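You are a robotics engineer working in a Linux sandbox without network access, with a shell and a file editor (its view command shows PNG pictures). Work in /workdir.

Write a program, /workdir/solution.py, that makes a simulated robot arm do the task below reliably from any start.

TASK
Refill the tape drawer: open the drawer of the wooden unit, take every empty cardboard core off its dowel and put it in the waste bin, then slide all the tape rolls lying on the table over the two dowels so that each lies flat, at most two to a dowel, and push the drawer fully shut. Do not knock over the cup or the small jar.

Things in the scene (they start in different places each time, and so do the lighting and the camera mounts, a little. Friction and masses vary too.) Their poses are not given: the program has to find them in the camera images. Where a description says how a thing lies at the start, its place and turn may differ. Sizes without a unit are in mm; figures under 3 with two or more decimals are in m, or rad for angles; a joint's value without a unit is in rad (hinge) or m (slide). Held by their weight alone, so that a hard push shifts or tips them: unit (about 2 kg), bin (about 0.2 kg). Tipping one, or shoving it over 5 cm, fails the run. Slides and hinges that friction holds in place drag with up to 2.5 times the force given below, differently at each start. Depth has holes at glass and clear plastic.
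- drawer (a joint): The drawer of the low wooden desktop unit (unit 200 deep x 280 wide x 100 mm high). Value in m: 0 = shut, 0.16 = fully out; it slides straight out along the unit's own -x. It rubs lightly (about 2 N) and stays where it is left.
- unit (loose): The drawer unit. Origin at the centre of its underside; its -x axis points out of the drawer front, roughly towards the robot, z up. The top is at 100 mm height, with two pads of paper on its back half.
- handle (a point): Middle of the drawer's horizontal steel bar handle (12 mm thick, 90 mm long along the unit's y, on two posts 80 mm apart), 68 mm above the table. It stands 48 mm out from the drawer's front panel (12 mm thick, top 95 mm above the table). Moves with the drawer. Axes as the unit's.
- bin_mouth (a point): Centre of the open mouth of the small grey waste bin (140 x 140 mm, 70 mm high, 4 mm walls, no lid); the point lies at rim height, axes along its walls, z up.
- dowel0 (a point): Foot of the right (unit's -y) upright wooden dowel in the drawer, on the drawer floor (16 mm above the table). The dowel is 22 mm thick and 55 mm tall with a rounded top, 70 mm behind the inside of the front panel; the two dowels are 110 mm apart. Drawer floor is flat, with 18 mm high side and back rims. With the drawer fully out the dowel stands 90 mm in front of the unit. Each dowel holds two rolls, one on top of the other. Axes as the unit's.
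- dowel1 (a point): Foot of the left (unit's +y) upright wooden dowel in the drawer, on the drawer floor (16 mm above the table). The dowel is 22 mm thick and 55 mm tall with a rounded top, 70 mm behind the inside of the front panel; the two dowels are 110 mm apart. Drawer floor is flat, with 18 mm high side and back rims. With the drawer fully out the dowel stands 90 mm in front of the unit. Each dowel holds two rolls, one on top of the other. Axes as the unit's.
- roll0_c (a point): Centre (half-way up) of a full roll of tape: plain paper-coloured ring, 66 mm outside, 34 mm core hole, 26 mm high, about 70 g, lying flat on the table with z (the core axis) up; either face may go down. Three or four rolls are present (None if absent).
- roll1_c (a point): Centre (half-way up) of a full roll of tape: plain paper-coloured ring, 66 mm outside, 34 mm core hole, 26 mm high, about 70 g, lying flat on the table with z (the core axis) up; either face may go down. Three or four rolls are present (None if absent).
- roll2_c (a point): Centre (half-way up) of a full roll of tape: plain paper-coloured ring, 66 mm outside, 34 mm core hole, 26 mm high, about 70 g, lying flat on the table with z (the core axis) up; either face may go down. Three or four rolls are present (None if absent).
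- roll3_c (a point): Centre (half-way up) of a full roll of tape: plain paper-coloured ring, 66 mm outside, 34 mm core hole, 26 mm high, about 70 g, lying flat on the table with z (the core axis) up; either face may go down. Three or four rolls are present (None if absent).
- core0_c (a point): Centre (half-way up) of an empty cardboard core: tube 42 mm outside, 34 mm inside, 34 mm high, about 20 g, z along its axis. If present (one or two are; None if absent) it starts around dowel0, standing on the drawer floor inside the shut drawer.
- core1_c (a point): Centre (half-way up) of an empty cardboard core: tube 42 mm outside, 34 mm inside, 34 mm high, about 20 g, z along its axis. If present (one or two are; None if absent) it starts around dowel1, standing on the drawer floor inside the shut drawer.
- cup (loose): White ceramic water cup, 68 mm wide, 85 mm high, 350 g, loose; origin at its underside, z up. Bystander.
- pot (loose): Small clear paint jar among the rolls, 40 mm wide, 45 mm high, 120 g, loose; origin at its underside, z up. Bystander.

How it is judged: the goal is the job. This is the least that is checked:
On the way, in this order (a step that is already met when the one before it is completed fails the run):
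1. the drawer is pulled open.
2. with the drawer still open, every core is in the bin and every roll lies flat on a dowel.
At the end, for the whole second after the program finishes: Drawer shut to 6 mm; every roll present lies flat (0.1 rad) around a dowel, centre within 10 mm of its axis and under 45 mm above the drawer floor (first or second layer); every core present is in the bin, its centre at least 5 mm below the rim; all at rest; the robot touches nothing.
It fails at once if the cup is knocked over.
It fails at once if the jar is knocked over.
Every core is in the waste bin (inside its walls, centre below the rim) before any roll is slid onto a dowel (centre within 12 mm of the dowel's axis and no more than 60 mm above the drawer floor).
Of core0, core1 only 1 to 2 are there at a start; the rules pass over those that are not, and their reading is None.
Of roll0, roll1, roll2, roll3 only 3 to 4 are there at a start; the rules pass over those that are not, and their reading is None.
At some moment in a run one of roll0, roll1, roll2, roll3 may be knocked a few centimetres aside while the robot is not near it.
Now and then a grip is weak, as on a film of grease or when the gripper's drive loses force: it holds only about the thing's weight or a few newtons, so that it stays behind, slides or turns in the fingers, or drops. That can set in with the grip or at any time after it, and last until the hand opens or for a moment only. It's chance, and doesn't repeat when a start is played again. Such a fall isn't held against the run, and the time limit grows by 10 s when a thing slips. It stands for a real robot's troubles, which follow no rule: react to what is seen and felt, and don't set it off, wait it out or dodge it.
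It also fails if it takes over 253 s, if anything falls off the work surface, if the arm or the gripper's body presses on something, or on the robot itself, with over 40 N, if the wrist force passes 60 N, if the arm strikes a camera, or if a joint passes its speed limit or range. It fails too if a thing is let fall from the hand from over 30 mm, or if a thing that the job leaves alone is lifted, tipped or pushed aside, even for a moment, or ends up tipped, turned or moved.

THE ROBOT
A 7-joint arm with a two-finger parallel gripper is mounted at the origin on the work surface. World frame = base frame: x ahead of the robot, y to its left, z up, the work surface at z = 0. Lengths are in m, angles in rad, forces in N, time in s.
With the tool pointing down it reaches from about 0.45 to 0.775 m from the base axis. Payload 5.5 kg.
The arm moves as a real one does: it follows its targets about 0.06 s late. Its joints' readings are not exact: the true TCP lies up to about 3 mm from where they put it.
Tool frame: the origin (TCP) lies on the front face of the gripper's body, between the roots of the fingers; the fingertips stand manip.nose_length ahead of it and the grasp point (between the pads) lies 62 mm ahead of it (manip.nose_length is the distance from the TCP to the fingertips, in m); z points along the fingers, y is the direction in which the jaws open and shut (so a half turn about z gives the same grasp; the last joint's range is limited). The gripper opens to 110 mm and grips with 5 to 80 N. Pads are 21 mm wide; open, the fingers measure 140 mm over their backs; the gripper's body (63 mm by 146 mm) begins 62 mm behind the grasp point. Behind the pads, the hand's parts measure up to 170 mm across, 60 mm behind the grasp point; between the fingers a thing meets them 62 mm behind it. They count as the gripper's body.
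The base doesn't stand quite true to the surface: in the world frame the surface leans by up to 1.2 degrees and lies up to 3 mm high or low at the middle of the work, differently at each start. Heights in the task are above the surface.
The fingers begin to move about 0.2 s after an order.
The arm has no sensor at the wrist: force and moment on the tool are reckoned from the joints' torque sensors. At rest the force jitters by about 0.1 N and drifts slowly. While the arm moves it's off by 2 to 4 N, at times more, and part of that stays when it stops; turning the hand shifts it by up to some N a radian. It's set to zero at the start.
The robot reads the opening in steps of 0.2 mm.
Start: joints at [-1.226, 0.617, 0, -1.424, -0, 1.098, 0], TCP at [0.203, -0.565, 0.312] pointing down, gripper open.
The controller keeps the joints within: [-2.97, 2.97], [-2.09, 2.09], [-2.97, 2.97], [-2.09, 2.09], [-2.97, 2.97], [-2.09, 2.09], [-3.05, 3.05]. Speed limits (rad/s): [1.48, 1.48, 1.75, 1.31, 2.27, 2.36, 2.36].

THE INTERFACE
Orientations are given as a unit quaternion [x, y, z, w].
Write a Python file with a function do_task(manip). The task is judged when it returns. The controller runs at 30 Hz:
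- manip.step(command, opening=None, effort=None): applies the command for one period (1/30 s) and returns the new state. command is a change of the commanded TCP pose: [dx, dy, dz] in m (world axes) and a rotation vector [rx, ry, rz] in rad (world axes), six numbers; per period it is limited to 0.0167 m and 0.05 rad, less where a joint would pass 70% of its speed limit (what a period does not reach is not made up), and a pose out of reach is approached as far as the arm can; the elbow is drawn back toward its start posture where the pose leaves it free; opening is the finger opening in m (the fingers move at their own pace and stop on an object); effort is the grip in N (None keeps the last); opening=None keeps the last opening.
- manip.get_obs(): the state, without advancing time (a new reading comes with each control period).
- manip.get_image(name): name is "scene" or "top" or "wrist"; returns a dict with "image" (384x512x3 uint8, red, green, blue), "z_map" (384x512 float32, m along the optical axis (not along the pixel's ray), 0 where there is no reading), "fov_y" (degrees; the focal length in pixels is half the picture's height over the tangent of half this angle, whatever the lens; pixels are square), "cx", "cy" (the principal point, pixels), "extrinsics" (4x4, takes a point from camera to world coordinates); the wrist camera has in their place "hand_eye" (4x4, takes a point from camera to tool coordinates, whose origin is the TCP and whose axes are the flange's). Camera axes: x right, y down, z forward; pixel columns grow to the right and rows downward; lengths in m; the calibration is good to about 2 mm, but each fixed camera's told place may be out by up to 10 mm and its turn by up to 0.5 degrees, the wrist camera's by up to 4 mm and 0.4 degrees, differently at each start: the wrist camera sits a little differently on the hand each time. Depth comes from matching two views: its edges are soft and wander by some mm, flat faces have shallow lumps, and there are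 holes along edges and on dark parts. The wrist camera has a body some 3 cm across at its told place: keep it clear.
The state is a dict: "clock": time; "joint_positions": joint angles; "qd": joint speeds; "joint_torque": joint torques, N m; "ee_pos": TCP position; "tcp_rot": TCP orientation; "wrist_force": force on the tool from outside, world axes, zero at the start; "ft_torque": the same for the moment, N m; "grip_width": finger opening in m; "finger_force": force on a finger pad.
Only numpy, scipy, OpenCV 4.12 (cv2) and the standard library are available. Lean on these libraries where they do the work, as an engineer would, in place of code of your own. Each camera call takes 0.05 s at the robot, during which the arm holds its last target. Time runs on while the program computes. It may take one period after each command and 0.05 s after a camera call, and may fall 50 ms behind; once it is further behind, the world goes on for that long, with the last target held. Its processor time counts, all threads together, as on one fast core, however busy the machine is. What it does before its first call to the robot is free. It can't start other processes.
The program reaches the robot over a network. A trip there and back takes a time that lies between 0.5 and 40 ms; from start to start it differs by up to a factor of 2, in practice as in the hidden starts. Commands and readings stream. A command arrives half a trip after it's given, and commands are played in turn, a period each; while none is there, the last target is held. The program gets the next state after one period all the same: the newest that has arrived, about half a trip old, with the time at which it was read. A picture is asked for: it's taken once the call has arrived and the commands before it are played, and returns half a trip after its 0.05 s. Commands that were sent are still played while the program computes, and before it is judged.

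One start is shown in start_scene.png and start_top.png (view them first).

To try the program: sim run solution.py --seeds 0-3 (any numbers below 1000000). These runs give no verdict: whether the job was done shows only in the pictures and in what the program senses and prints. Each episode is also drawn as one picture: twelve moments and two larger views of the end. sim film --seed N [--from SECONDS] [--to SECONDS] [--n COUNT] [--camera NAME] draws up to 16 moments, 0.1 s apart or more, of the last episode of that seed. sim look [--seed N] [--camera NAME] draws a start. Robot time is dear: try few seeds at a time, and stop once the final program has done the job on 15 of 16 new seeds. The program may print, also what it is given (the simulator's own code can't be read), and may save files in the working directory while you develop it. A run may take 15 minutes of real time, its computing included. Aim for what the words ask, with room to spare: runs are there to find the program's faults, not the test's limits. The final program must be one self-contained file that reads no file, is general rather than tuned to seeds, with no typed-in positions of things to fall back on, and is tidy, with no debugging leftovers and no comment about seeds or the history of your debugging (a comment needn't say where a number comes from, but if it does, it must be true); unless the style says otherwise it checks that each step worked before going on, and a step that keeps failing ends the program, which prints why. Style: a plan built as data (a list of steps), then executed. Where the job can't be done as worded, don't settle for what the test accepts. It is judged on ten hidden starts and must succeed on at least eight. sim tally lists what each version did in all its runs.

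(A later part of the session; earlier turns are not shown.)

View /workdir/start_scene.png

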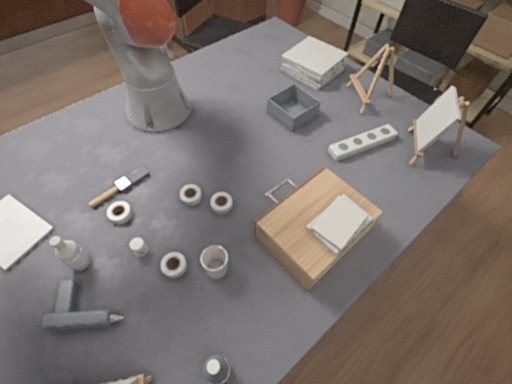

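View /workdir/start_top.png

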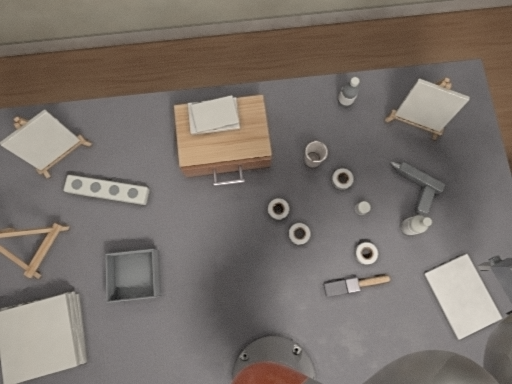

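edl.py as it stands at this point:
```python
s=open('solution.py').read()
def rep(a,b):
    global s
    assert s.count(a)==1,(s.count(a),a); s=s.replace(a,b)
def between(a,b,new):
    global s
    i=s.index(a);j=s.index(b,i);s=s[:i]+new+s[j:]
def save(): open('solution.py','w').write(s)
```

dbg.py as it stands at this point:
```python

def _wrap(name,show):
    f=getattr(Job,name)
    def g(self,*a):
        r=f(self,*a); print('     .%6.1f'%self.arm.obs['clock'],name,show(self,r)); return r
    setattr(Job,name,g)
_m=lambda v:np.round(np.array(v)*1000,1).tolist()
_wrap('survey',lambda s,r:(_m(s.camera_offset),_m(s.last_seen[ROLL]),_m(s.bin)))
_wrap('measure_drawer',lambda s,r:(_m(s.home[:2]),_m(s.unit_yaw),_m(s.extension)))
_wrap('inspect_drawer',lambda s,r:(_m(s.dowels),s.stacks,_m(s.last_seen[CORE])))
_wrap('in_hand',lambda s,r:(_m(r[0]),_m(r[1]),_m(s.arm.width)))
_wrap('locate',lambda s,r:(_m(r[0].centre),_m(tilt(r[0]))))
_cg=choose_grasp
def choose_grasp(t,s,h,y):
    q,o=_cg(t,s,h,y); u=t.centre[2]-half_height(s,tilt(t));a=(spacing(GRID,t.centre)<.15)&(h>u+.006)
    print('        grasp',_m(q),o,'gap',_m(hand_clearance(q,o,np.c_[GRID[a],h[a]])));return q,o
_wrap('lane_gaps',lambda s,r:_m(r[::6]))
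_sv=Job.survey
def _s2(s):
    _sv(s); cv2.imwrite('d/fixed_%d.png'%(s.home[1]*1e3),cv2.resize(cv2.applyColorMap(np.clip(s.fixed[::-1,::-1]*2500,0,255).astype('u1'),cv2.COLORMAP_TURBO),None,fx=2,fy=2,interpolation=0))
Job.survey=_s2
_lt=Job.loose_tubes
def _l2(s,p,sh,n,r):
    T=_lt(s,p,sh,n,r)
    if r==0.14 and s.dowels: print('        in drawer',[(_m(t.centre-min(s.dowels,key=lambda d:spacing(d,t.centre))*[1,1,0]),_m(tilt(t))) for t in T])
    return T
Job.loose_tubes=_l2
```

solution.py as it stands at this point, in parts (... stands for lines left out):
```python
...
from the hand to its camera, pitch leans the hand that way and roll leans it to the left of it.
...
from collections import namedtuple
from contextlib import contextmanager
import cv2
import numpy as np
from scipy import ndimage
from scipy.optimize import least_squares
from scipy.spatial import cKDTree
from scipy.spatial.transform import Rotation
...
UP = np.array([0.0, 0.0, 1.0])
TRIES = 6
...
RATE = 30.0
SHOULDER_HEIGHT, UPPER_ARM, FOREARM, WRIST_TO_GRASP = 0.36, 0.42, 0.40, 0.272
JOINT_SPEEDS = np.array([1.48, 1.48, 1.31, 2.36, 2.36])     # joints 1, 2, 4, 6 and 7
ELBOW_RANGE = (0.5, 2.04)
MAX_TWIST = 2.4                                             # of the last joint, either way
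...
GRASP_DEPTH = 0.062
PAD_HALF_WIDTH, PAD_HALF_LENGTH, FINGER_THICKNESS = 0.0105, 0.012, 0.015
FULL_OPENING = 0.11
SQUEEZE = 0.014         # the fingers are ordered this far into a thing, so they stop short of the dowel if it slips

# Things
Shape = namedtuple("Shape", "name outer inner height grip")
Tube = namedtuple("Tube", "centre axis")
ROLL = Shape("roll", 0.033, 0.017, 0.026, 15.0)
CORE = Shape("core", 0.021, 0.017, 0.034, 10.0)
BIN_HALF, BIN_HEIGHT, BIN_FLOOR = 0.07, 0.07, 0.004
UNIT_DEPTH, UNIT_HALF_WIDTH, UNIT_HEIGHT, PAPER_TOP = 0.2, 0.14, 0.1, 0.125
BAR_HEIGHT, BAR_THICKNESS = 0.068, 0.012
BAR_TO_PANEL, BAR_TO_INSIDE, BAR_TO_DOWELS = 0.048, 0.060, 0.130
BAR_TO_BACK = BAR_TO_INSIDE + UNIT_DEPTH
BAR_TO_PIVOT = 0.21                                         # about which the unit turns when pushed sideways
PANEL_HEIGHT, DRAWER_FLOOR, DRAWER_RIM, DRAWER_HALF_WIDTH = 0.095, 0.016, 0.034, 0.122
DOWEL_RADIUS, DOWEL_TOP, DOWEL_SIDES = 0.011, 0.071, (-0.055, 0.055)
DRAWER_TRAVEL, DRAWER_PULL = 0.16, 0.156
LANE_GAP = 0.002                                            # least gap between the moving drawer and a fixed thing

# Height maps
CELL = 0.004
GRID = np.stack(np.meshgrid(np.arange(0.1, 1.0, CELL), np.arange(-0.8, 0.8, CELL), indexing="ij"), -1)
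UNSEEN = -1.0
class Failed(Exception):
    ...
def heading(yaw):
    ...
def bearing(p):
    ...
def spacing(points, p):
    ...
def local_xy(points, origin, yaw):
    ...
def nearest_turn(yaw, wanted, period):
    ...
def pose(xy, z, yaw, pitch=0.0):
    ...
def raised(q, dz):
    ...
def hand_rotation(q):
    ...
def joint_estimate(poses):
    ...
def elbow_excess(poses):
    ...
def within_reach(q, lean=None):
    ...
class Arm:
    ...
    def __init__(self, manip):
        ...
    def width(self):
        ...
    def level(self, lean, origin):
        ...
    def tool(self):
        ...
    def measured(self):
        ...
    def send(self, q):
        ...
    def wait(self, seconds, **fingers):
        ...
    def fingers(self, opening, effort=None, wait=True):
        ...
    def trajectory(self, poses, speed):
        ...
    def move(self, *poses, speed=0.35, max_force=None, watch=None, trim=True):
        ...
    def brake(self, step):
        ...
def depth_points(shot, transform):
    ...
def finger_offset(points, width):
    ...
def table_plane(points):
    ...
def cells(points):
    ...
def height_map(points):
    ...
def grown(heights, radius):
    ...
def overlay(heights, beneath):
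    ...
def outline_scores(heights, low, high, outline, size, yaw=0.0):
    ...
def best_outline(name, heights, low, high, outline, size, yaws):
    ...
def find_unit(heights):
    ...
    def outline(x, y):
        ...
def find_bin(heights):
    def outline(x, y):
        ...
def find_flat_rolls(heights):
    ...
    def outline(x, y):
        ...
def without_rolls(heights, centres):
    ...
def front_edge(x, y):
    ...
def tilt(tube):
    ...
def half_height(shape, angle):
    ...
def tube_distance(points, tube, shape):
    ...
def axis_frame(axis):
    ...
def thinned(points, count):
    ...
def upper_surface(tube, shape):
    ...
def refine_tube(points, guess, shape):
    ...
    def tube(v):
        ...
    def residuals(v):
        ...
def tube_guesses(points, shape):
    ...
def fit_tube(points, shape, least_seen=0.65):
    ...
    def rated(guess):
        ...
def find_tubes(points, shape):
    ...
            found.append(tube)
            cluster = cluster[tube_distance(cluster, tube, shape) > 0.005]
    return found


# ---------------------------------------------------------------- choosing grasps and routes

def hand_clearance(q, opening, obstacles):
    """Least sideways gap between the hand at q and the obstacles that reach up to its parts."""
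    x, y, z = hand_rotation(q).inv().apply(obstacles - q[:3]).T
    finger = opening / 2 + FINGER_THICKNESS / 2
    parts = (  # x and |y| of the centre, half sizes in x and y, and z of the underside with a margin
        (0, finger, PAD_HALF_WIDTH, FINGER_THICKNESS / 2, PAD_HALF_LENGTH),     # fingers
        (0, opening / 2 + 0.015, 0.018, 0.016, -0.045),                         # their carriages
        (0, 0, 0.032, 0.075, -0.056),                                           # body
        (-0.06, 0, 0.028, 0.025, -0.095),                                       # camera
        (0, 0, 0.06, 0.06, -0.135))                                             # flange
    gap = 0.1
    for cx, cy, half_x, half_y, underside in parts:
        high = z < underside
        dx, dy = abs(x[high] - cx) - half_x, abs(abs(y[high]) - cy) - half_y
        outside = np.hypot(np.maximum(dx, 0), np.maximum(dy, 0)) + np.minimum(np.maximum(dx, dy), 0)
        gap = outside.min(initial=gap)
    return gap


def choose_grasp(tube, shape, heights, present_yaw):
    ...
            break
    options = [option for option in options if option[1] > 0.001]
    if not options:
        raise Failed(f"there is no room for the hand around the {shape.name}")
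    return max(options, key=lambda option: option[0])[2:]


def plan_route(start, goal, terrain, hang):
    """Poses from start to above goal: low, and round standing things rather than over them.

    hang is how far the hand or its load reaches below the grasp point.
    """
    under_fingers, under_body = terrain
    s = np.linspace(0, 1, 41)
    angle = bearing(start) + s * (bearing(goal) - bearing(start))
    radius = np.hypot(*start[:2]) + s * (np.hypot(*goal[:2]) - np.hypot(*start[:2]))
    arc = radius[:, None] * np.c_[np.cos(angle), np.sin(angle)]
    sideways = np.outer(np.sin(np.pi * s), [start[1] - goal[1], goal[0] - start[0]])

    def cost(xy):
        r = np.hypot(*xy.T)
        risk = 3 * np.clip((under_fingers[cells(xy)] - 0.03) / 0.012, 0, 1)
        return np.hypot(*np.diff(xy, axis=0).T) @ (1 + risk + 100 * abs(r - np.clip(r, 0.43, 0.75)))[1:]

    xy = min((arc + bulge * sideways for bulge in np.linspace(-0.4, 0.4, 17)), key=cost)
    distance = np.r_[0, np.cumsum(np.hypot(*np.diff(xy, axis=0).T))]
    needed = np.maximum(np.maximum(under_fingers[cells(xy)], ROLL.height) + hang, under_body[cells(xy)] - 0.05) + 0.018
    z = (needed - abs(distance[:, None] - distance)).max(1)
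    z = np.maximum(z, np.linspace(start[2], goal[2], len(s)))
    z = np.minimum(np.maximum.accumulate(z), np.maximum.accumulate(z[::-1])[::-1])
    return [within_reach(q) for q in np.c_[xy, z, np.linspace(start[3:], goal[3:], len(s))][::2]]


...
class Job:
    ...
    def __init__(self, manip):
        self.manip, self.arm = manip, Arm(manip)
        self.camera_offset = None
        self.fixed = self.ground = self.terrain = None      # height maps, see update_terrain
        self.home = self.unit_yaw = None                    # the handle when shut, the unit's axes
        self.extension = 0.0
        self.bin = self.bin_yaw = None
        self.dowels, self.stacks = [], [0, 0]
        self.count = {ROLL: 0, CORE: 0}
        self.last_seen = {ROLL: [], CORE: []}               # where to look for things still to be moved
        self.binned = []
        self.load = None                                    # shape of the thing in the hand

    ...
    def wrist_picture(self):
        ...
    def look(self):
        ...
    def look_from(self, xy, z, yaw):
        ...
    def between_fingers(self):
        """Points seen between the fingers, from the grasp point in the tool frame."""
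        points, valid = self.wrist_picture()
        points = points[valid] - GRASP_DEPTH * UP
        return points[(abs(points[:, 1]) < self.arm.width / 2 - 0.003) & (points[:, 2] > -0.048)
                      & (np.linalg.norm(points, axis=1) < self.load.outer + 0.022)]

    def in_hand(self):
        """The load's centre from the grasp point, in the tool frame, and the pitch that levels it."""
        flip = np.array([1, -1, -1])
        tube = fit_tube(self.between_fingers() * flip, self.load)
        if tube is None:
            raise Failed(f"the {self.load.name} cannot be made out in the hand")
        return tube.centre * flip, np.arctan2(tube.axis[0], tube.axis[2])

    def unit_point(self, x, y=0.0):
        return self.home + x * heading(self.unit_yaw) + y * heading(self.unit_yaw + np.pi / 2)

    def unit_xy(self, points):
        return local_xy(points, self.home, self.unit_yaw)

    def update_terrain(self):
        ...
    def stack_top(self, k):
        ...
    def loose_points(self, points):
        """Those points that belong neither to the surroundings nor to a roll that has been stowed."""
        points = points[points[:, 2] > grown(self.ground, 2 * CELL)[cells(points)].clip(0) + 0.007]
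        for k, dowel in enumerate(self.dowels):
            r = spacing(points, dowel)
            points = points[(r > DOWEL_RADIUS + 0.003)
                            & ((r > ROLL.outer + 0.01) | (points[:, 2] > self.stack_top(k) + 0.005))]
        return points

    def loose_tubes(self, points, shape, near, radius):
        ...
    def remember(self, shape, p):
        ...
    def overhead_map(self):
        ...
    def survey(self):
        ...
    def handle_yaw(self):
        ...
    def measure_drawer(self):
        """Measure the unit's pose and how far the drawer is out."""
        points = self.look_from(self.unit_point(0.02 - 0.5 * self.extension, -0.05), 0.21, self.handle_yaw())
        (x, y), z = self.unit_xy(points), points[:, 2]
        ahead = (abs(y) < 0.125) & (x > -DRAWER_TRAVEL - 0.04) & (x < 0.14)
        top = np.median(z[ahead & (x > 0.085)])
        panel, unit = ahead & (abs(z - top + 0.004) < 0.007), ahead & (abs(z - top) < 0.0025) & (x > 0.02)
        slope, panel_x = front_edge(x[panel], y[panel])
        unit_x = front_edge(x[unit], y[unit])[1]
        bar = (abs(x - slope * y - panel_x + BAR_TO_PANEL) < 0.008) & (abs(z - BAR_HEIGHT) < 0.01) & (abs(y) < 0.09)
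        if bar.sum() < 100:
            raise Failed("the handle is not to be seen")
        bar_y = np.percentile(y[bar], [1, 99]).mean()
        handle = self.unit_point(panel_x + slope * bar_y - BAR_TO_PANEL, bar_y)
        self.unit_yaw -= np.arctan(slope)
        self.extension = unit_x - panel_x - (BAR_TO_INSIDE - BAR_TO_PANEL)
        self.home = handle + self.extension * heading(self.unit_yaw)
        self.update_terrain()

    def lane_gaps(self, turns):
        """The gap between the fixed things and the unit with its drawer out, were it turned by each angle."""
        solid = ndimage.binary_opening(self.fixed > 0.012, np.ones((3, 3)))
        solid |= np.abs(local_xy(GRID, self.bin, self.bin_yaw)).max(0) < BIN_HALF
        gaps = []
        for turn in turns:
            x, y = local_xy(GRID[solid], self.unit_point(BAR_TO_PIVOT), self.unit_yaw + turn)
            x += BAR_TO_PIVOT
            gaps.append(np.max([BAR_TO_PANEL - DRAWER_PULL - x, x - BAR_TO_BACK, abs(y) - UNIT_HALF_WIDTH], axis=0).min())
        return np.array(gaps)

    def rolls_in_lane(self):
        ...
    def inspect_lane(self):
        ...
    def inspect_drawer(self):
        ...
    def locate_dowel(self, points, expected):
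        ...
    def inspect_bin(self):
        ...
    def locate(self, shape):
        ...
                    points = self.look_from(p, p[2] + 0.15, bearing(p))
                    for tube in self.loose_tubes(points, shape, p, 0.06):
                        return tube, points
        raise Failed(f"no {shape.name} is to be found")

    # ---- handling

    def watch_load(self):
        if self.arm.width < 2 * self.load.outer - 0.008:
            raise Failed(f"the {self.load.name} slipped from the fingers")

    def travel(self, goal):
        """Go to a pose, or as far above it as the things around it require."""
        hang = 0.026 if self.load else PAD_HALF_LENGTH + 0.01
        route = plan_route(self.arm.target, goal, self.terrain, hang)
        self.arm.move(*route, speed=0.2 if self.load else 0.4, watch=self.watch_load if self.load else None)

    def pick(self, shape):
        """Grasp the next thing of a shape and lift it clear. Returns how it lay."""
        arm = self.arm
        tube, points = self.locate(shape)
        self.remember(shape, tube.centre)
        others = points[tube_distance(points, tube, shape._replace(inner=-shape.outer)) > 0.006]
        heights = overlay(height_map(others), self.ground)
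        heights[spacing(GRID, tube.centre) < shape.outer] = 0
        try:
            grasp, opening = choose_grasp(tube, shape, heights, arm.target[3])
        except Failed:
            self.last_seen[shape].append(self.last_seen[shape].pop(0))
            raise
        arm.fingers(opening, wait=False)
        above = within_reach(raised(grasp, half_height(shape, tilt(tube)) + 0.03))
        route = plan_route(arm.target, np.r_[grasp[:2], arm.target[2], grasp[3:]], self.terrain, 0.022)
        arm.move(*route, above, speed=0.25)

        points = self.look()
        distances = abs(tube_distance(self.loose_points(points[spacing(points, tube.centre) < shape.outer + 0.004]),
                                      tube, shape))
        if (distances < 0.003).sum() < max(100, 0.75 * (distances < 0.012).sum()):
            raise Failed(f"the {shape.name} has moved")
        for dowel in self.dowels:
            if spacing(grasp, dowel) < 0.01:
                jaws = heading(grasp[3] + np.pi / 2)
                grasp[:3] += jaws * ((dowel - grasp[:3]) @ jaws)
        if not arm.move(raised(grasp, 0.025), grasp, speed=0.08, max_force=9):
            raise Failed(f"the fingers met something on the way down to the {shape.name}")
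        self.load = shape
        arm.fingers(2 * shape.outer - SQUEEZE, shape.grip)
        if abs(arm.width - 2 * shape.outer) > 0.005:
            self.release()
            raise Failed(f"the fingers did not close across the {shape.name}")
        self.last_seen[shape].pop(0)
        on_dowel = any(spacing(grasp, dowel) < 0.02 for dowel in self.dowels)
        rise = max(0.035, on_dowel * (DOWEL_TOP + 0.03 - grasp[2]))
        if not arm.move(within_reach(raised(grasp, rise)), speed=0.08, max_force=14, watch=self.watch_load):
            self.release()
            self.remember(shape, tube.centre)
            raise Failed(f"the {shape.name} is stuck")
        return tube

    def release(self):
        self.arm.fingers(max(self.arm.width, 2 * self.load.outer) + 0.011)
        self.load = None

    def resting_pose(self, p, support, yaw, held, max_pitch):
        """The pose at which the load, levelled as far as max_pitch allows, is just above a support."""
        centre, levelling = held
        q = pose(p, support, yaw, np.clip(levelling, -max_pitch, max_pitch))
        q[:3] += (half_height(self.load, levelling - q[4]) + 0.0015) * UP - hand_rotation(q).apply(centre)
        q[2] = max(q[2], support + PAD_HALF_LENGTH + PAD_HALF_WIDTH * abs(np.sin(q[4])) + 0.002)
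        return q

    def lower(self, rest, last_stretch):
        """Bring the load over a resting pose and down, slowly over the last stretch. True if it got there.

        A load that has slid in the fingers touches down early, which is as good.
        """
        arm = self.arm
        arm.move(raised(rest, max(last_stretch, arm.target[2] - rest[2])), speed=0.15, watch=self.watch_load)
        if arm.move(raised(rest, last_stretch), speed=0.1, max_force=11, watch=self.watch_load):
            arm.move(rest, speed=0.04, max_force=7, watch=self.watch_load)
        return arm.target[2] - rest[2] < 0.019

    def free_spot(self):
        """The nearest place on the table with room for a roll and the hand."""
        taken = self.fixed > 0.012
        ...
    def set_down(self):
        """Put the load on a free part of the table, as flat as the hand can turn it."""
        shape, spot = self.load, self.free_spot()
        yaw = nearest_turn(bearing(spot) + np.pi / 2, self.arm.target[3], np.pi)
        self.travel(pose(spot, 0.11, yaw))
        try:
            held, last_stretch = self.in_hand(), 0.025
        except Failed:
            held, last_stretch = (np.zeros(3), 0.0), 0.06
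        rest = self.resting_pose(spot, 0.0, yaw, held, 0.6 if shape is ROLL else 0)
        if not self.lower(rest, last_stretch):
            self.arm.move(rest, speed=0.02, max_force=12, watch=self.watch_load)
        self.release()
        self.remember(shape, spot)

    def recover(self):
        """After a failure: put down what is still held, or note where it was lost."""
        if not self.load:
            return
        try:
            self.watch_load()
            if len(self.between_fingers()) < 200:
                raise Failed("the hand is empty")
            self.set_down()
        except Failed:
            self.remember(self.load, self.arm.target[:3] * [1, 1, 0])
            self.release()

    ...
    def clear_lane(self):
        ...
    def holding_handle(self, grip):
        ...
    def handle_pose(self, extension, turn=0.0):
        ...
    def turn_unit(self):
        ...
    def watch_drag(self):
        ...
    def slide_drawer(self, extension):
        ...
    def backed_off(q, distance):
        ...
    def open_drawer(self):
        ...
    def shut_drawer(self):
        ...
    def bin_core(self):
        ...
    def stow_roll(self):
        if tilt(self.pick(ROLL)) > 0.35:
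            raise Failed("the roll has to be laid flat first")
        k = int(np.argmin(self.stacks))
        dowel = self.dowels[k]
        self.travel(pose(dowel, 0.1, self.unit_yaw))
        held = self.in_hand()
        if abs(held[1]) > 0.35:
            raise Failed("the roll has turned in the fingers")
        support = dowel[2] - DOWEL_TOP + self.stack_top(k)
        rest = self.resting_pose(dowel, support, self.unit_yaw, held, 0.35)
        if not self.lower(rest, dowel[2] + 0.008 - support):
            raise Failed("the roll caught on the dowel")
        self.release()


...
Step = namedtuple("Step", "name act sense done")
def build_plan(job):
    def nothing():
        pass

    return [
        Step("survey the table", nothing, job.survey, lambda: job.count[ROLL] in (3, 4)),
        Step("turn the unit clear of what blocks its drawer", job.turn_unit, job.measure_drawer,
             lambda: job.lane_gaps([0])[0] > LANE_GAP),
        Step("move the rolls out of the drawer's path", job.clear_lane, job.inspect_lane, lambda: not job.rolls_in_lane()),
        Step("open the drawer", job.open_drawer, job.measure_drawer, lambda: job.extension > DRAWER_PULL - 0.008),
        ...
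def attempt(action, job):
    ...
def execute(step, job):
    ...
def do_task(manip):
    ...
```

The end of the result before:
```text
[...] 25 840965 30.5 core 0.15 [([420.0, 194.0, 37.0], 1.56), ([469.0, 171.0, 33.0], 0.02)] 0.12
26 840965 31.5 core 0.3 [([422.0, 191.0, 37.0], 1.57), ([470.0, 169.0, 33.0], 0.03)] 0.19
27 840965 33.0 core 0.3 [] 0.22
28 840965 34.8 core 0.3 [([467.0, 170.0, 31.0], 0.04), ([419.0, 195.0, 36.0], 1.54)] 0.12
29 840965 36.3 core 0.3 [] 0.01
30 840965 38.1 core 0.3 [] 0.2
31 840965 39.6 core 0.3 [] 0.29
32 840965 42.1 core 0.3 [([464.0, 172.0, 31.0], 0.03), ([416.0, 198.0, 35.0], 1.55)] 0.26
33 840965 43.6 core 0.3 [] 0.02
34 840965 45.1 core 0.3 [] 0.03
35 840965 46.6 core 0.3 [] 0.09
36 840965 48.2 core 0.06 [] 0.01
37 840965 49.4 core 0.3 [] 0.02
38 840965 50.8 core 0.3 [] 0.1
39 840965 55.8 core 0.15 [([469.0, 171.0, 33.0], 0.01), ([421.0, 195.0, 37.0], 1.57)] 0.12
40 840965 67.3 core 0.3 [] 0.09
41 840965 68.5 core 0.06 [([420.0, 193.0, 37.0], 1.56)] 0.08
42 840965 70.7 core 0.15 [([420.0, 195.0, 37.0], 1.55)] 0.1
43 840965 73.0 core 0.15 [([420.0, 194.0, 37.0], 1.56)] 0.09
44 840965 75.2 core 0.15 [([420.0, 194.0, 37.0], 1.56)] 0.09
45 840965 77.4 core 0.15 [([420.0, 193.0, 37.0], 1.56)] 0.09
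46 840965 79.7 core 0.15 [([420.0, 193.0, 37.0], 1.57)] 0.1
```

```bash
cd /workdir; cat > ed.py <<'E'
from edl import *
between("def choose_grasp","def plan_route",'''def grasp_candidates(tube, shape):
    """Batches of grasps, most wanted first: roomy and upright, then narrower, higher and leant."""
    def both_ways(yaw):
        yaws = nearest_turn(yaw, bearing(tube.centre), np.pi) + np.array([-np.pi, 0, np.pi])
        return yaws[abs(yaws - bearing(tube.centre)) <= MAX_TWIST]

    ways = []                                               # yaws, width between the pads, height above the centre
    if tilt(tube) > 0.15:
        ways.append((both_ways(bearing(tube.axis)), 2 * shape.outer, 0))
    if tilt(tube) < 0.6:
        ways.append((bearing(tube.centre) + np.arange(-MAX_TWIST, MAX_TWIST, 0.1), 2 * shape.outer, 0))
    if tilt(tube) > 1.3:                                    # end to end, above the hole
        ways.append((both_ways(bearing(tube.axis) + np.pi / 2), shape.height, shape.outer - 0.011))
    for slack, rise, pitch in ((0.02, 0.004, 0), (0.012, 0.004, 0), (0.012, 0.008, 0), (0.012, 0.006, 0.25),
                               (0.012, 0.006, -0.25), (0.008, 0.012, 0), (0.008, 0.012, 0.3), (0.008, 0.012, -0.3)):
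        for yaws, width, height in ways:
            if tilt(tube) > 0.6 and not height and rise > 0.008:
                continue                                    # the pads would miss the widest part
            poses = [pose(tube.centre, tube.centre[2] + height + rise, yaw, pitch) for yaw in yaws]
            poses = [within_reach(raised(q, 0.003), lean=(1, 0)) if elbow_excess(q[None])[0] else q for q in poses]
            yield [Grasp(q, width + slack, width) for q in poses if not elbow_excess(q[None])[0] and abs(q[4]) < 0.5]


def choose_grasp(tube, shape, heights, present_yaw):
    """A grasp that keeps the hand clear of the heights around the tube."""
    underside = tube.centre[2] - half_height(shape, tilt(tube))
    around = (spacing(GRID, tube.centre) < 0.15) & (heights > underside + 0.006)
    obstacles = np.c_[GRID[around], heights[around]]
    options = []
    for batch in grasp_candidates(tube, shape):
        gaps = [hand_clearance(grasp, obstacles) for grasp in batch]
        options += [(gap, grasp) for gap, grasp in zip(gaps, batch) if gap > 0.001]
        if max(gaps, default=0) > 0.009:
            break
    if not options:
        raise Failed(f"there is no room for the hand around the {shape.name}")
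    merits = [min(gap, 0.022) - 0.002 * abs(grasp.pose[3] - present_yaw) - 0.015 * abs(grasp.pose[4])
              for gap, grasp in options]
    return options[np.argmax(merits)][1]


''')
rep('''def hand_clearance(q, opening, obstacles):
    """Least sideways gap between the hand at q and the obstacles that reach up to its parts."""
''','''def hand_clearance(grasp, obstacles):
    """Least sideways gap between the open hand and the obstacles that reach up to its parts."""
    q, opening, _ = grasp
''')
rep('''Tube = namedtuple("Tube", "centre axis")
''','''Tube = namedtuple("Tube", "centre axis")
Grasp = namedtuple("Grasp", "pose opening width")
Load = namedtuple("Load", "shape width hang")              # hang: how far it reaches below the grasp point
''')
rep("        self.load = None                                    # shape of the thing in the hand","        self.load = None")
rep("< self.load.outer + 0.022)]","< self.load.shape.outer + 0.03)]")
between("    def in_hand","    def unit_point",'''    def in_hand(self):
        """The load as a tube, from the grasp point in the tool frame."""
        flip = np.array([1, -1, -1])
        tube = fit_tube(self.between_fingers() * flip, self.load.shape, least_seen=0.4)
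        if tube is None:
            raise Failed(f"the {self.load.shape.name} cannot be made out in the hand")
        return Tube(tube.centre * flip, -tube.axis * flip)

''')
between("    def watch_load","    def lower(",'''    def watch_load(self):
        if self.arm.width < self.load.width - 0.008:
            raise Failed(f"the {self.load.shape.name} slipped from the fingers")

    def travel(self, goal):
        """Go to a pose, or as far above it as the things around it require."""
        if self.load:
            route = plan_route(self.arm.target, goal, self.terrain, self.load.hang + 0.008)
            self.arm.move(*route, speed=0.2, watch=self.watch_load)
        else:
            self.arm.move(*plan_route(self.arm.target, goal, self.terrain), speed=0.4)

    def approach(self, shape):
        """Find the next thing of a shape and bring the open hand just above it."""
        arm = self.arm
        tube, points = self.locate(shape)
        self.remember(shape, tube.centre)
        others = points[tube_distance(points, tube, shape._replace(inner=-shape.outer)) > 0.006]
        heights = overlay(height_map(others), self.ground)
        heights[spacing(GRID, tube.centre) < shape.outer] = 0
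        try:
            grasp = choose_grasp(tube, shape, heights, arm.target[3])
        except Failed:
            self.last_seen[shape].append(self.last_seen[shape].pop(0))      # others may be in the way: take them first
            raise
        arm.fingers(grasp.opening, wait=False)
        route = plan_route(arm.target, np.r_[grasp.pose[:2], arm.target[2], grasp.pose[3:]], self.terrain)
        arm.move(*route, within_reach(raised(grasp.pose, half_height(shape, tilt(tube)) + 0.03)), speed=0.25)

        points = self.look()
        points = self.loose_points(points[spacing(points, tube.centre) < shape.outer + 0.004])
        distances = abs(tube_distance(points, tube, shape))
        if (distances < 0.0035).sum() < max(100, 0.75 * (distances < 0.012).sum()):
            raise Failed(f"the {shape.name} has moved")
        return tube, grasp

    def pick(self, shape):
        """Grasp the next thing of a shape and lift it clear. Returns how it lay."""
        arm = self.arm
        tube, (q, _, width) = self.approach(shape)
        rise = 0.035
        for dowel in self.dowels:
            if spacing(q, dowel) < 0.02:
                rise = max(rise, DOWEL_TOP + 0.03 - q[2])
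            if spacing(q, dowel) < 0.01:                    # let the closing jaws centre it on the dowel
                jaws = heading(q[3] + np.pi / 2)
                q[:3] += jaws * ((dowel - q[:3]) @ jaws)
        if not arm.move(raised(q, 0.025), q, speed=0.08, max_force=9):
            raise Failed(f"the fingers met something on the way down to the {shape.name}")
        self.load = Load(shape, width, q[2] - tube.centre[2] + half_height(shape, tilt(tube)))
        arm.fingers(width - SQUEEZE, shape.grip)
        if abs(arm.width - width) > 0.005:
            self.release()
            raise Failed(f"the fingers did not close on the {shape.name} as they should")
        if not arm.move(within_reach(raised(q, rise)), speed=0.08, max_force=14, watch=self.watch_load):
            self.release()
            raise Failed(f"the {shape.name} is stuck")
        self.last_seen[shape].pop(0)
        return tube

    def release(self):
        self.arm.fingers(max(self.arm.width, self.load.width) + 0.011)
        self.load = None

    def resting_pose(self, p, support, yaw, held, max_pitch):
        """The pose at which the load, levelled as far as max_pitch allows, is just above a support."""
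        levelling = -np.arctan2(held.axis[0], held.axis[2]) if abs(held.axis[1]) < 0.7 else 0
        q = pose(p, support, yaw, np.clip(levelling, -max_pitch, max_pitch))
        placed = Tube(*hand_rotation(q).apply(held))
        q[:3] += (half_height(self.load.shape, tilt(placed)) + 0.0015) * UP - placed.centre
        q[2] = max(q[2], support + PAD_HALF_LENGTH + PAD_HALF_WIDTH * abs(np.sin(q[4])) + 0.002)
        return q

''')
rep("def plan_route(start, goal, terrain, hang):","def plan_route(start, goal, terrain, hang=PAD_HALF_LENGTH + 0.01):")
rep("shape, spot = self.load, self.free_spot()","shape, spot = self.load.shape, self.free_spot()")
rep("(np.zeros(3), 0.0), 0.06","Tube(np.zeros(3), UP), 0.06")
rep("self.remember(self.load, self.arm","self.remember(self.load.shape, self.arm")
rep("if abs(held[1]) > 0.35:","if tilt(held) > 0.35:")
save()
E
python3 ed.py
python3 - <<'E'
s=open('/workdir/dbg.py').read()
s=s.replace("(_m(r[0]),_m(r[1]),_m(s.arm.width))","(_m(r[0]),_m(tilt(r)),_m(s.arm.width))")
s=s.replace("q,o=_cg(t,s,h,y);","g=_cg(t,s,h,y);").replace("_m(q),o,'gap',_m(hand_clearance(q,o,np.c_[GRID[a],h[a]])));return q,o","_m(g.pose),_m(g[1:]),'gap',_m(hand_clearance(g,np.c_[GRID[a],h[a]])));return g")
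open('/workdir/dbg.py','w').write(s)
E
cat > off3.py <<'E'
import pickle,glob,time
from solution import *
rng=np.random.default_rng(0);G=[];G0=[]
for f in sorted(glob.glob('d/cap*')):
    D=pickle.load(open(f,'rb'))
    class M:
        def get_obs(s): return D['obs']
        def get_image(s,n): return D[n]
    j=Job(M());H=j.overhead_map();j.home,j.unit_yaw=find_unit(H);R=find_flat_rolls(H);j.fixed=without_rolls(H,R).clip(0)
    j.fixed=cv2.morphologyEx(grown(j.fixed,CELL),cv2.MORPH_ERODE,np.ones((3,3),'u1'));j.fixed[j.fixed<.012]=0
    x,y=j.unit_xy(GRID);j.fixed[(x>-.04)&(x<.3)&(abs(y)<.15)]=0;j.extension=.155;j.update_terrain()
    for k,r in enumerate(R):
        h=j.ground.copy()
        for o in R[:k]+R[k+1:]: h[spacing(GRID,o)<.033]=.026
        for n in range(7):
            c=r.copy();d=heading(rng.uniform(0,6.28))
            for _ in range(25*(n>0)):
                if h[spacing(GRID,c+.002*d)<.033].max()>.012:break
                c=c+.002*d
            if h[spacing(GRID,c)<.03].max()>.02:continue
            a=(spacing(GRID,c)<.15)&(h>.006)
            try: g=choose_grasp(Tube(c,UP),ROLL,h,bearing(c));gap=hand_clearance(g,np.c_[GRID[a],h[a]])
            except Failed: gap=-1
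            (G if n else G0).append(gap)
            if gap<.004:print(f,k,n,c.round(3),round(gap,4))
print(np.percentile(G0,[0,5,25]),np.percentile(G,[1,2,5,25]),len(G))
E
python3 off3.py; sh goi.sh 0,1,11 | grep -v -e lane_gaps -e inspect_drawer -e measure_dr -e "in drawer \[\]"
```

```text
d/cap_289733.pkl 0 5 [0.491 0.003 0.013] 0.0017
[0.01591637 0.02218117 0.02376811] [0.01076538 0.01189297 0.01523803 0.02352669] 402
seed 0: ran (17.09 s, 0.69 s of it while the program computed)
  peaks (forces smoothed over 0.04 s; joint_speed as a share of its limit): {'wrist_N': 4.74, 'joint_speed': 0.61}
  printed:
       0.0 s  survey the table
         .   7.8 survey ([2.700000047683716, -2.0, -2.799999952316284], [[408.0, -180.0, 13.0], [476.0, -280.0, 13.0], [568.0, -32.0, 13.0], [608.0, -200.0, 13.0]], [352.0, 444.0, 0.0])
       7.8 s  move the rolls out of the drawer's path
         .   9.6 locate ([570.4, -33.9, 12.7], 6.4)
            grasp [570.4, -33.9, 16.7, 240.7, 0.0, 0.0] [86.0, 66.0] gap 22.2
         .  15.7 in_hand ([-0.9, 0.1, 4.0], 7.0, 65.6)
    Traceback (most recent call last):
      File "/workdir/ti.py", line 1165, in do_task
        try: _do(r)
             ~~~^^^
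      File "/workdir/ti.py", line 1100, in do_task
        reason = execute(step, job)
      File "/workdir/ti.py", line 1091, in execute
        act_failure, sense_failure = attempt(step.act, job), attempt(step.sense, job)
                                     ~~~~~~~^^^^^^^^^^^^^^^
      File "/workdir/ti.py", line 1077, in attempt
        action()
        ~~~~~~^^
      File "/workdir/ti.py", line 950, in clear_lane
        self.set_down()
        ~~~~~~~~~~~~~^^
      File "/workdir/ti.py", line 926, in set_down
        if not self.lower(rest, last_stretch):
               ~~~~~~~~~~^^^^^^^^^^^^^^^^^^^^
      File "/workdir/ti.py", line 899, in lower
        arm.move(raised(rest, max(last_stretch, arm.target[2] - rest[2])), speed=0.15, watch=self.watch_load)
        ~~~~~~~~^^^^^^^^^^^^^^^^^^^^^^^^^^^^^^^^^^^^^^^^^^^^^^^^^^^^^^^^^^^^^^^^^^^^^^^^^^^^^^^^^^^^^^^^^^^^^
      File "/workdir/ti.py", line 196, in move
        self.send(q)
        ~~~~~~~~~^^^
      File "/workdir/ti.py", line 1147, in _s3
        if a.obs['clock']<t+.3: kw=dict(opening=2*sh.outer+.001)
                                                  ^^^^^^^^
    AttributeError: 'Load' object has no attribute 'outer'
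    
    saved d/run_095235.pkl
seed 1: ran (25.92 s, 0.54 s of it while the program computed)
  peaks (forces smoothed over 0.04 s; joint_speed as a share of its limit): {'wrist_N': 6.1, 'joint_speed': 0.61}
  printed:
       0.0 s  survey the table
         .   7.7 survey ([2.0999999046325684, 2.0999999046325684, -2.5], [[452.0, -284.0, 13.0], [568.0, -360.0, 13.0], [708.0, -64.0, 13.0], [396.0, -416.0, 13.0]], [416.0, 428.0, 0.0])
       7.7 s  open the drawer
      17.4 s  find the dowels and cores
      19.1 s  bin core 1
         .  19.9 locate ([557.8, 203.8, 32.3], 14.3)
            grasp [557.8, 203.8, 36.3, 350.4, 0.0, 0.0] [62.0, 42.0] gap 12.9
    Traceback (most recent call last):
      File "/workdir/ti.py", line 1165, in do_task
        try: _do(r)
             ~~~^^^
      File "/workdir/ti.py", line 1100, in do_task
        reason = execute(step, job)
      File "/workdir/ti.py", line 1091, in execute
        act_failure, sense_failure = attempt(step.act, job), attempt(step.sense, job)
                                     ~~~~~~~^^^^^^^^^^^^^^^
      File "/workdir/ti.py", line 1077, in attempt
        action()
        ~~~~~~^^
      File "/workdir/ti.py", line 1028, in bin_core
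        self.travel(pose(spot, 0.1, yaw))
        ~~~~~~~~~~~^^^^^^^^^^^^^^^^^^^^^^
      File "/workdir/ti.py", line 828, in travel
        self.arm.move(*route, speed=0.2, watch=self.watch_load)
        ~~~~~~~~~~~~~^^^^^^^^^^^^^^^^^^^^^^^^^^^^^^^^^^^^^^^^^^
      File "/workdir/ti.py", line 196, in move
        self.send(q)
        ~~~~~~~~~^^^
      File "/workdir/ti.py", line 1147, in _s3
        if a.obs['clock']<t+.3: kw=dict(opening=2*sh.outer+.001)
                                                  ^^^^^^^^
    AttributeError: 'Load' object has no attribute 'outer'
    
    saved d/run_066210.pkl
seed 11: ran (24.49 s, 0.7 s of it while the program computed)
  peaks (forces smoothed over 0.04 s; joint_speed as a share of its limit): {'wrist_N': 4.76, 'joint_speed': 0.6}
  printed:
       0.0 s  survey the table
         .   6.7 survey ([3.9000000953674316, -1.5, -0.30000001192092896], [[484.0, -312.0, 13.0], [636.0, -120.0, 13.0], [400.0, -212.0, 13.0]], [296.0, 304.0, 0.0])
       6.7 s  open the drawer
      16.3 s  find the dowels and cores
      18.1 s  bin core 1
         .  18.8 locate ([456.3, 62.6, 32.3], 4.3)
            grasp [456.3, 62.6, 36.3, 36.3, 0.0, 0.0] [62.0, 42.0] gap 12.2
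    Traceback (most recent call last):
      File "/workdir/ti.py", line 1165, in do_task
        try: _do(r)
             ~~~^^^
      File "/workdir/ti.py", line 1100, in do_task
        reason = execute(step, job)
      File "/workdir/ti.py", line 1091, in execute
        act_failure, sense_failure = attempt(step.act, job), attempt(step.sense, job)
                                     ~~~~~~~^^^^^^^^^^^^^^^
      File "/workdir/ti.py", line 1077, in attempt
        action()
        ~~~~~~^^
      File "/workdir/ti.py", line 1028, in bin_core
        self.travel(pose(spot, 0.1, yaw))
        ~~~~~~~~~~~^^^^^^^^^^^^^^^^^^^^^^
      File "/workdir/ti.py", line 828, in travel
        self.arm.move(*route, speed=0.2, watch=self.watch_load)
        ~~~~~~~~~~~~~^^^^^^^^^^^^^^^^^^^^^^^^^^^^^^^^^^^^^^^^^^
      File "/workdir/ti.py", line 196, in move
        self.send(q)
        ~~~~~~~~~^^^
      File "/workdir/ti.py", line 1147, in _s3
        if a.obs['clock']<t+.3: kw=dict(opening=2*sh.outer+.001)
                                                  ^^^^^^^^
    AttributeError: 'Load' object has no attribute 'outer'
    
    saved d/run_840965.pkl
seed 0 drawn, picture: /workdir/pics/film_49_0.png
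seed 1 drawn, picture: /workdir/pics/film_49_1.png
seed 11 drawn, picture: /workdir/pics/film_49_11.png
3 run
```

```bash
cd /workdir; wc -l solution.py; sed -i 's/2\*sh.outer/sh.width/g' inj.py; sh goi.sh 0,1,11 | grep -v -e lane_gaps -e inspect_drawer -e measure_dr -e "in drawer \[\]"
```

```text
1105 solution.py
seed 0: stopped at 263.01 s: out of time (263.01 s, 13.44 s of it while the program computed)
  peaks (forces smoothed over 0.04 s; joint_speed as a share of its limit): {'wrist_N': 8.55, 'joint_speed': 0.61}
  printed:
       0.0 s  survey the table
         .   7.8 survey ([2.700000047683716, -2.0, -2.799999952316284], [[408.0, -180.0, 13.0], [476.0, -280.0, 13.0], [568.0, -32.0, 13.0], [608.0, -200.0, 13.0]], [352.0, 444.0, 0.0])
       7.8 s  move the rolls out of the drawer's path
         .   9.6 locate ([569.8, -33.8, 12.7], 6.1)
            grasp [569.8, -33.8, 16.7, 240.7, 0.0, 0.0] [86.0, 66.0] gap 24.6
       !! injected drop [411.7, 141.3, 93.2]
      15.3 s    the roll slipped from the fingers
      17.2 s  open the drawer
      28.2 s  find the dowels and cores
      30.0 s  bin core 1
         .  30.6 locate ([587.8, 32.9, 32.3], 11.7)
            grasp [587.8, 32.9, 36.3, 255.9, 0.0, 0.0] [62.0, 42.0] gap 13.8
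         .  37.9 in_hand ([-1.1, 0.1, 3.8], 8.3, 42.0)
      42.4 s  bin core 2
         .  44.2 locate ([597.8, 141.9, 32.5], 25.5)
            grasp [597.8, 141.9, 36.5, 33.0, 0.0, 0.0] [62.0, 42.0] gap 11.9
       !! injected drop [406.2, 292.6, 118.1]
      50.2 s    the core slipped from the fingers
      51.5 s  bin core 2
         .  52.6 locate ([412.0, 286.3, 15.3], 15.5)
            grasp [412.0, 286.3, 19.3, 707.2, 0.0, 0.0] [62.0, 42.0] gap 35.3
         .  57.9 in_hand ([-0.4, 0.2, 3.5], 6.1, 41.8)
      62.2 s  stow roll 1
         .  63.5 locate ([411.0, 138.6, 11.6], 8.7)
            grasp [411.0, 138.6, 15.6, -174.7, 0.0, 0.0] [86.0, 66.0] gap 19.3
       !! injected drop [551.2, 55.8, 138.3]
      69.1 s    the roll slipped from the fingers
            in drawer [([62.0, -51.4, 28.6], 4.9)]
      70.3 s  stow roll 1
         .  78.2 locate ([336.6, -166.4, 12.3], 9.1)
            grasp [336.6, -166.4, 19.3, -459.2, 180.0, 0.0] [86.0, 66.0] gap 49.5
         .  84.3 in_hand ([-2.4, 0.2, 6.8], 173.5, 64.9)
            in drawer [([0.5, 0.4, 28.5], 7.7)]
      89.5 s  stow roll 2
         .  91.2 locate ([475.0, -276.4, 11.6], 6.9)
            grasp [475.0, -276.4, 15.6, 373.0, 0.0, 0.0] [86.0, 66.0] gap 22.5
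       !! injected drop [585.4, -46.7, 137.9]
      97.5 s    the roll slipped from the fingers
            in drawer [([62.1, -52.0, 28.3], 5.7)]
      98.6 s  stow roll 2
         . 102.7 locate ([592.1, -125.4, 13.1], 3.4)
            grasp [592.1, -125.4, 17.1, -1708.6, 0.0, 0.0] [86.0, 66.0] gap 14.7
         . 109.2 in_hand ([-0.2, 0.1, 4.2], 3.3, 65.4)
            in drawer [([-2.1, 1.2, 28.9], 7.7), ([62.1, -51.3, 28.5], 1.3)]
     114.1 s  stow roll 3
         . 122.1 locate ([607.6, -201.2, 13.3], 4.4)
            grasp [607.6, -201.2, 17.3, -219.8, 0.0, 0.0] [86.0, 66.0] gap 24.8
         . 127.4 in_hand ([-1.5, 0.4, 6.0], 8.4, 63.9)
            in drawer [([0.0, 0.2, 54.5], 3.9)]
     131.4 s  stow roll 4
     155.9 s    no roll is to be found
            in drawer [([62.2, -51.9, 28.6], 3.3)]
     158.3 s  stow roll 4
     184.1 s    no roll is to be found
            in drawer [([62.0, -52.1, 28.6], 2.1)]
     186.4 s  stow roll 4
     212.2 s    no roll is to be found
     214.6 s  stow roll 4
     239.0 s    no roll is to be found
            in drawer [([61.8, -51.6, 28.4], 6.6)]
     241.4 s  stow roll 4
seed 1: ran (99.36 s, 1.41 s of it while the program computed)
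  peaks (forces smoothed over 0.04 s; joint_speed as a share of its limit): {'wrist_N': 6.11, 'joint_speed': 0.62}
  printed:
       0.0 s  survey the table
         .   7.8 survey ([2.0999999046325684, 2.0999999046325684, -2.5], [[452.0, -284.0, 13.0], [568.0, -360.0, 13.0], [708.0, -64.0, 13.0], [392.0, -416.0, 13.0]], [416.0, 428.0, 0.0])
       7.8 s  open the drawer
      17.4 s  find the dowels and cores
      19.2 s  bin core 1
         .  19.9 locate ([557.7, 203.7, 32.3], 21.0)
            grasp [557.7, 203.7, 36.3, 350.1, 0.0, 0.0] [62.0, 42.0] gap 13.0
       !! injected drop [455.2, 399.8, 119.0]
      25.6 s    the core slipped from the fingers
      26.8 s  stow roll 1
         .  29.2 locate ([453.4, -282.1, 11.7], 7.3)
            grasp [453.4, -282.1, 15.7, -656.6, 0.0, 0.0] [86.0, 66.0] gap 23.5
         .  35.7 in_hand ([-1.6, -0.1, 3.9], 6.7, 64.4)
            in drawer [([-1.2, 0.4, 28.6], 1.6)]
      40.5 s  stow roll 2
         .  43.1 locate ([569.1, -360.6, 12.5], 3.4)
            grasp [569.1, -360.6, 16.5, -564.7, 0.0, 0.0] [86.0, 66.0] gap 37.1
       !! injected drop [599.9, -183.8, 128.0]
      48.2 s    the roll slipped from the fingers
      49.9 s  stow roll 2
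         .  51.2 locate ([600.6, -189.6, 12.5], 2.5)
            grasp [600.6, -189.6, 16.5, -205.8, 0.0, 0.0] [86.0, 66.0] gap 23.1
         .  57.7 in_hand ([-1.1, 0.0, 3.9], 5.3, 63.9)
            in drawer [([-1.9, 0.0, 28.6], 4.9)]
      62.5 s  stow roll 3
         .  64.3 locate ([669.6, -14.1, 13.7], 1.9)
            grasp [669.6, -14.1, 19.7, -1621.0, 250.0, 0.0] [78.0, 66.0] gap 20.4
       !! injected drop [569.0, 96.4, 140.1]
      71.2 s    the roll cannot be made out in the hand
            in drawer [([2.3, 3.2, 54.7], 3.2)]
      72.8 s  stow roll 4
         .  74.8 locate ([395.6, -410.7, 11.7], 4.6)
            grasp [395.6, -410.7, 15.7, -1504.1, 0.0, 0.0] [86.0, 66.0] gap 21.2
         .  83.0 in_hand ([-1.6, -0.1, 4.1], 6.7, 64.7)
            in drawer [([-1.4, 0.1, 54.7], 2.3)]
      87.0 s  shut the drawer
    Done: 1 core(s) in the bin, rolls on the dowels [2, 2], drawer 0.7 mm from shut.
    saved d/run_066210.pkl
seed 11: ran (78.39 s, 2.29 s of it while the program computed)
  peaks (forces smoothed over 0.04 s; joint_speed as a share of its limit): {'wrist_N': 5.12, 'joint_speed': 0.6}
  printed:
       0.0 s  survey the table
         .   6.7 survey ([3.9000000953674316, -1.5, -0.30000001192092896], [[484.0, -312.0, 13.0], [636.0, -120.0, 13.0], [400.0, -212.0, 13.0]], [296.0, 304.0, 0.0])
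       6.7 s  open the drawer
      16.3 s  find the dowels and cores
      18.0 s  bin core 1
         .  18.8 locate ([456.2, 63.2, 32.2], 12.4)
            grasp [456.2, 63.2, 36.2, 37.6, 0.0, 0.0] [62.0, 42.0] gap 12.8
       !! injected drop [398.4, 184.8, 142.3]
      24.3 s    the core slipped from the fingers
      25.6 s  bin core 1
         .  26.8 locate ([422.2, 178.2, 37.1], 1567.7)
            grasp [422.2, 178.2, 43.1, -151.3, 250.0, 0.0] [54.0, 42.0] gap 12.1
         .  32.5 in_hand ([-1.9, 0.4, 5.0], 1162.5, 40.8)
      37.0 s  bin core 2
         .  38.2 locate ([469.6, 171.0, 33.0], 3.0)
            grasp [469.6, 171.0, 37.0, -50.8, 0.0, 0.0] [62.0, 42.0] gap 10.8
       !! injected drop [354.6, 264.6, 142.1]
      44.0 s    the core slipped from the fingers
      45.1 s  stow roll 1
         .  47.5 locate ([540.9, -292.5, 11.0], 8.2)
            grasp [540.9, -292.5, 15.0, -595.8, 0.0, 0.0] [86.0, 66.0] gap 66.9
         .  53.8 in_hand ([-1.9, -0.1, 3.2], 4.0, 65.4)
            in drawer [([-1.0, -0.9, 29.4], 7.0)]
      58.6 s  stow roll 2
         .  60.0 locate ([640.0, -122.1, 12.9], 6.2)
            grasp [640.0, -122.1, 16.9, -988.6, 0.0, 0.0] [86.0, 66.0] gap 10.2
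       !! injected drop [509.9, 89.9, 143.2]
      66.4 s    the roll slipped from the fingers
            in drawer [([42.8, 16.7, 28.8], 7.0)]
      67.6 s  stow roll 2
         .  68.4 locate ([511.7, 185.8, 29.9], 2.4)
      68.4 s    there is no room for the hand around the roll
            in drawer [([43.2, 16.6, 28.8], 5.9)]
      69.4 s  stow roll 2
         .  70.3 locate ([511.6, 186.2, 29.9], 3.3)
      70.3 s    there is no room for the hand around the roll
            in drawer [([42.6, 16.4, 28.8], 5.4)]
      71.3 s  stow roll 2
         .  72.1 locate ([511.6, 186.4, 29.9], 4.0)
      72.1 s    there is no room for the hand around the roll
            in drawer [([42.9, 16.3, 28.8], 5.7)]
      73.1 s  stow roll 2
         .  74.0 locate ([511.2, 186.6, 29.8], 2.5)
      74.0 s    there is no room for the hand around the roll
            in drawer [([43.1, 16.7, 28.8], 4.6)]
      75.0 s  stow roll 2
         .  75.9 locate ([511.4, 186.3, 29.8], 5.3)
      75.9 s    there is no room for the hand around the roll
            in drawer [([42.6, 16.8, 28.8], 7.5)]
    Stopped: could not stow roll 2 in 6 tries: there is no room for the hand around the roll.
    saved d/run_840965.pkl
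seed 0 drawn, picture: /workdir/pics/film_52_0.png
seed 1 drawn, picture: /workdir/pics/film_52_1.png
seed 11 drawn, picture: /workdir/pics/film_52_11.png
3 run
```

```bash
cd /workdir; cat > ed.py <<'E'
from edl import *
between("    ways = []  ","def choose_grasp",'''    any_way, diameter = bearing(tube.centre) + np.arange(-MAX_TWIST, MAX_TWIST, 0.1), 2 * shape.outer
    variants = ((0.02, 0.004, 0), (0.012, 0.004, 0), (0.012, 0.008, 0), (0.012, 0.006, 0.25), (0.012, 0.006, -0.25),
                (0.008, 0.012, 0), (0.008, 0.009, 0.42), (0.008, 0.009, -0.42))     # slack, rise and pitch

    def batch(yaws, width, slack, rise, pitch, aside=0.0):
        poses = [pose(tube.centre + aside * heading(yaw + np.pi / 2), tube.centre[2] + rise, yaw, pitch) for yaw in yaws]
        poses = [within_reach(raised(q, 0.003), lean=(1, 0)) if elbow_excess(q[None])[0] else q for q in poses]
        return [Grasp(q, width + slack, width) for q in poses if not elbow_excess(q[None])[0] and abs(q[4]) < 0.5]

    for slack, rise, pitch in variants:
        if tilt(tube) > 0.15 and rise < 0.01:               # across, at the widest part
            yield batch(both_ways(bearing(tube.axis)), diameter, slack, rise, pitch)
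        if tilt(tube) < 0.6:                                # across, from any side
            yield batch(any_way, diameter, slack, rise, pitch)
        if tilt(tube) > 1.3:                                # end to end, above the hole
            yield batch(both_ways(bearing(tube.axis) + np.pi / 2), shape.height, slack, rise + shape.outer - 0.011, pitch)
    if shape is ROLL and tilt(tube) < 0.3:                  # by the wall, one finger in the hole
        wall = shape.outer - np.sqrt(shape.inner ** 2 - PAD_HALF_WIDTH ** 2)
        for _, rise, pitch in variants[1:5]:
            for side in (1, -1):
                yield batch(any_way, wall, 0.012, rise, pitch, side * (shape.outer - wall / 2))


''')
rep('''        return points[(abs(points[:, 1]) < self.arm.width / 2 - 0.003) & (points[:, 2] > -0.048)
                      & (np.linalg.norm(points, axis=1) < self.load.shape.outer + 0.03)]''',
'''        finger = ((abs(abs(points[:, 1]) - (self.arm.width + FINGER_THICKNESS) / 2) < FINGER_THICKNESS / 2 + 0.003)
                  & (abs(points[:, 0]) < PAD_HALF_WIDTH + 0.003))
        return points[~finger & (points[:, 2] > -0.045) & (np.linalg.norm(points, axis=1) < self.load.shape.outer + 0.028)]''')
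rep('"""Points seen between the fingers, from','"""Points seen in the hand, from')
s=__import__('edl').s.replace("between_fingers","held_points");__import__('edl').s=s
rep('''        points = points[points[:, 2] > grown(self.ground, 2 * CELL)[cells(points)].clip(0) + 0.007]
''','''        (x, y), z = self.unit_xy(points), points[:, 2]
        in_tray = ((x > BAR_TO_INSIDE - self.extension + 0.006) & (x < BAR_TO_INSIDE + 0.01) & bool(self.dowels)
                   & (abs(y) < DRAWER_HALF_WIDTH - 0.014) & (z > DRAWER_FLOOR + 0.007) & (z < DOWEL_TOP))
        points = points[in_tray | (z > grown(self.ground, 2 * CELL)[cells(points)] + 0.007)]
''')
rep('''        if not arm.move(within_reach(raised(q, rise)), speed=0.08,''','''        x, y = self.unit_xy(tube.centre)
        tucked = x + shape.outer + 0.004 - BAR_TO_INSIDE
        way_out = [q]
        if tucked > 0 and abs(y) < DRAWER_HALF_WIDTH and tube.centre[2] < UNIT_HEIGHT:     # partly under the unit's top
            way_out = [raised(q, 0.006), raised(q, 0.006) - np.r_[tucked * heading(self.unit_yaw), 0, 0, 0]]
        if not arm.move(*way_out, within_reach(raised(way_out[-1], rise)), speed=0.08,''')
rep("speed=0.08, max_force=14, watch=self.watch_load):","speed=0.08, max_force=14,\n                        watch=self.watch_load):")
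rep('''        if tilt(self.pick(ROLL)) > 0.35:
            raise Failed("the roll has to be laid flat first")''','''        if tilt(self.pick(ROLL)) > 0.35 or self.load.width < 2 * ROLL.outer:
            raise Failed("the roll has to be laid on the table and grasped anew")''')
rep('''        heights[spacing(GRID, tube.centre) < shape.outer] = 0
''','''        heights[(spacing(GRID, tube.centre) < shape.outer) & (self.ground < DOWEL_TOP)] = 0
''')
rep("heights = overlay(height_map(others), self.ground)","heights = overlay(height_map(others), self.ground)")
rep("DRAWER_TRAVEL, DRAWER_PULL = 0.16, 0.156","DRAWER_TRAVEL = 0.16")
import edl
edl.s=edl.s.replace("DRAWER_PULL - 0.008","DRAWER_TRAVEL - 0.01").replace("DRAWER_PULL","DRAWER_TRAVEL")
save()
E
python3 ed.py; cat solution.py | sed -n 1,560p
```

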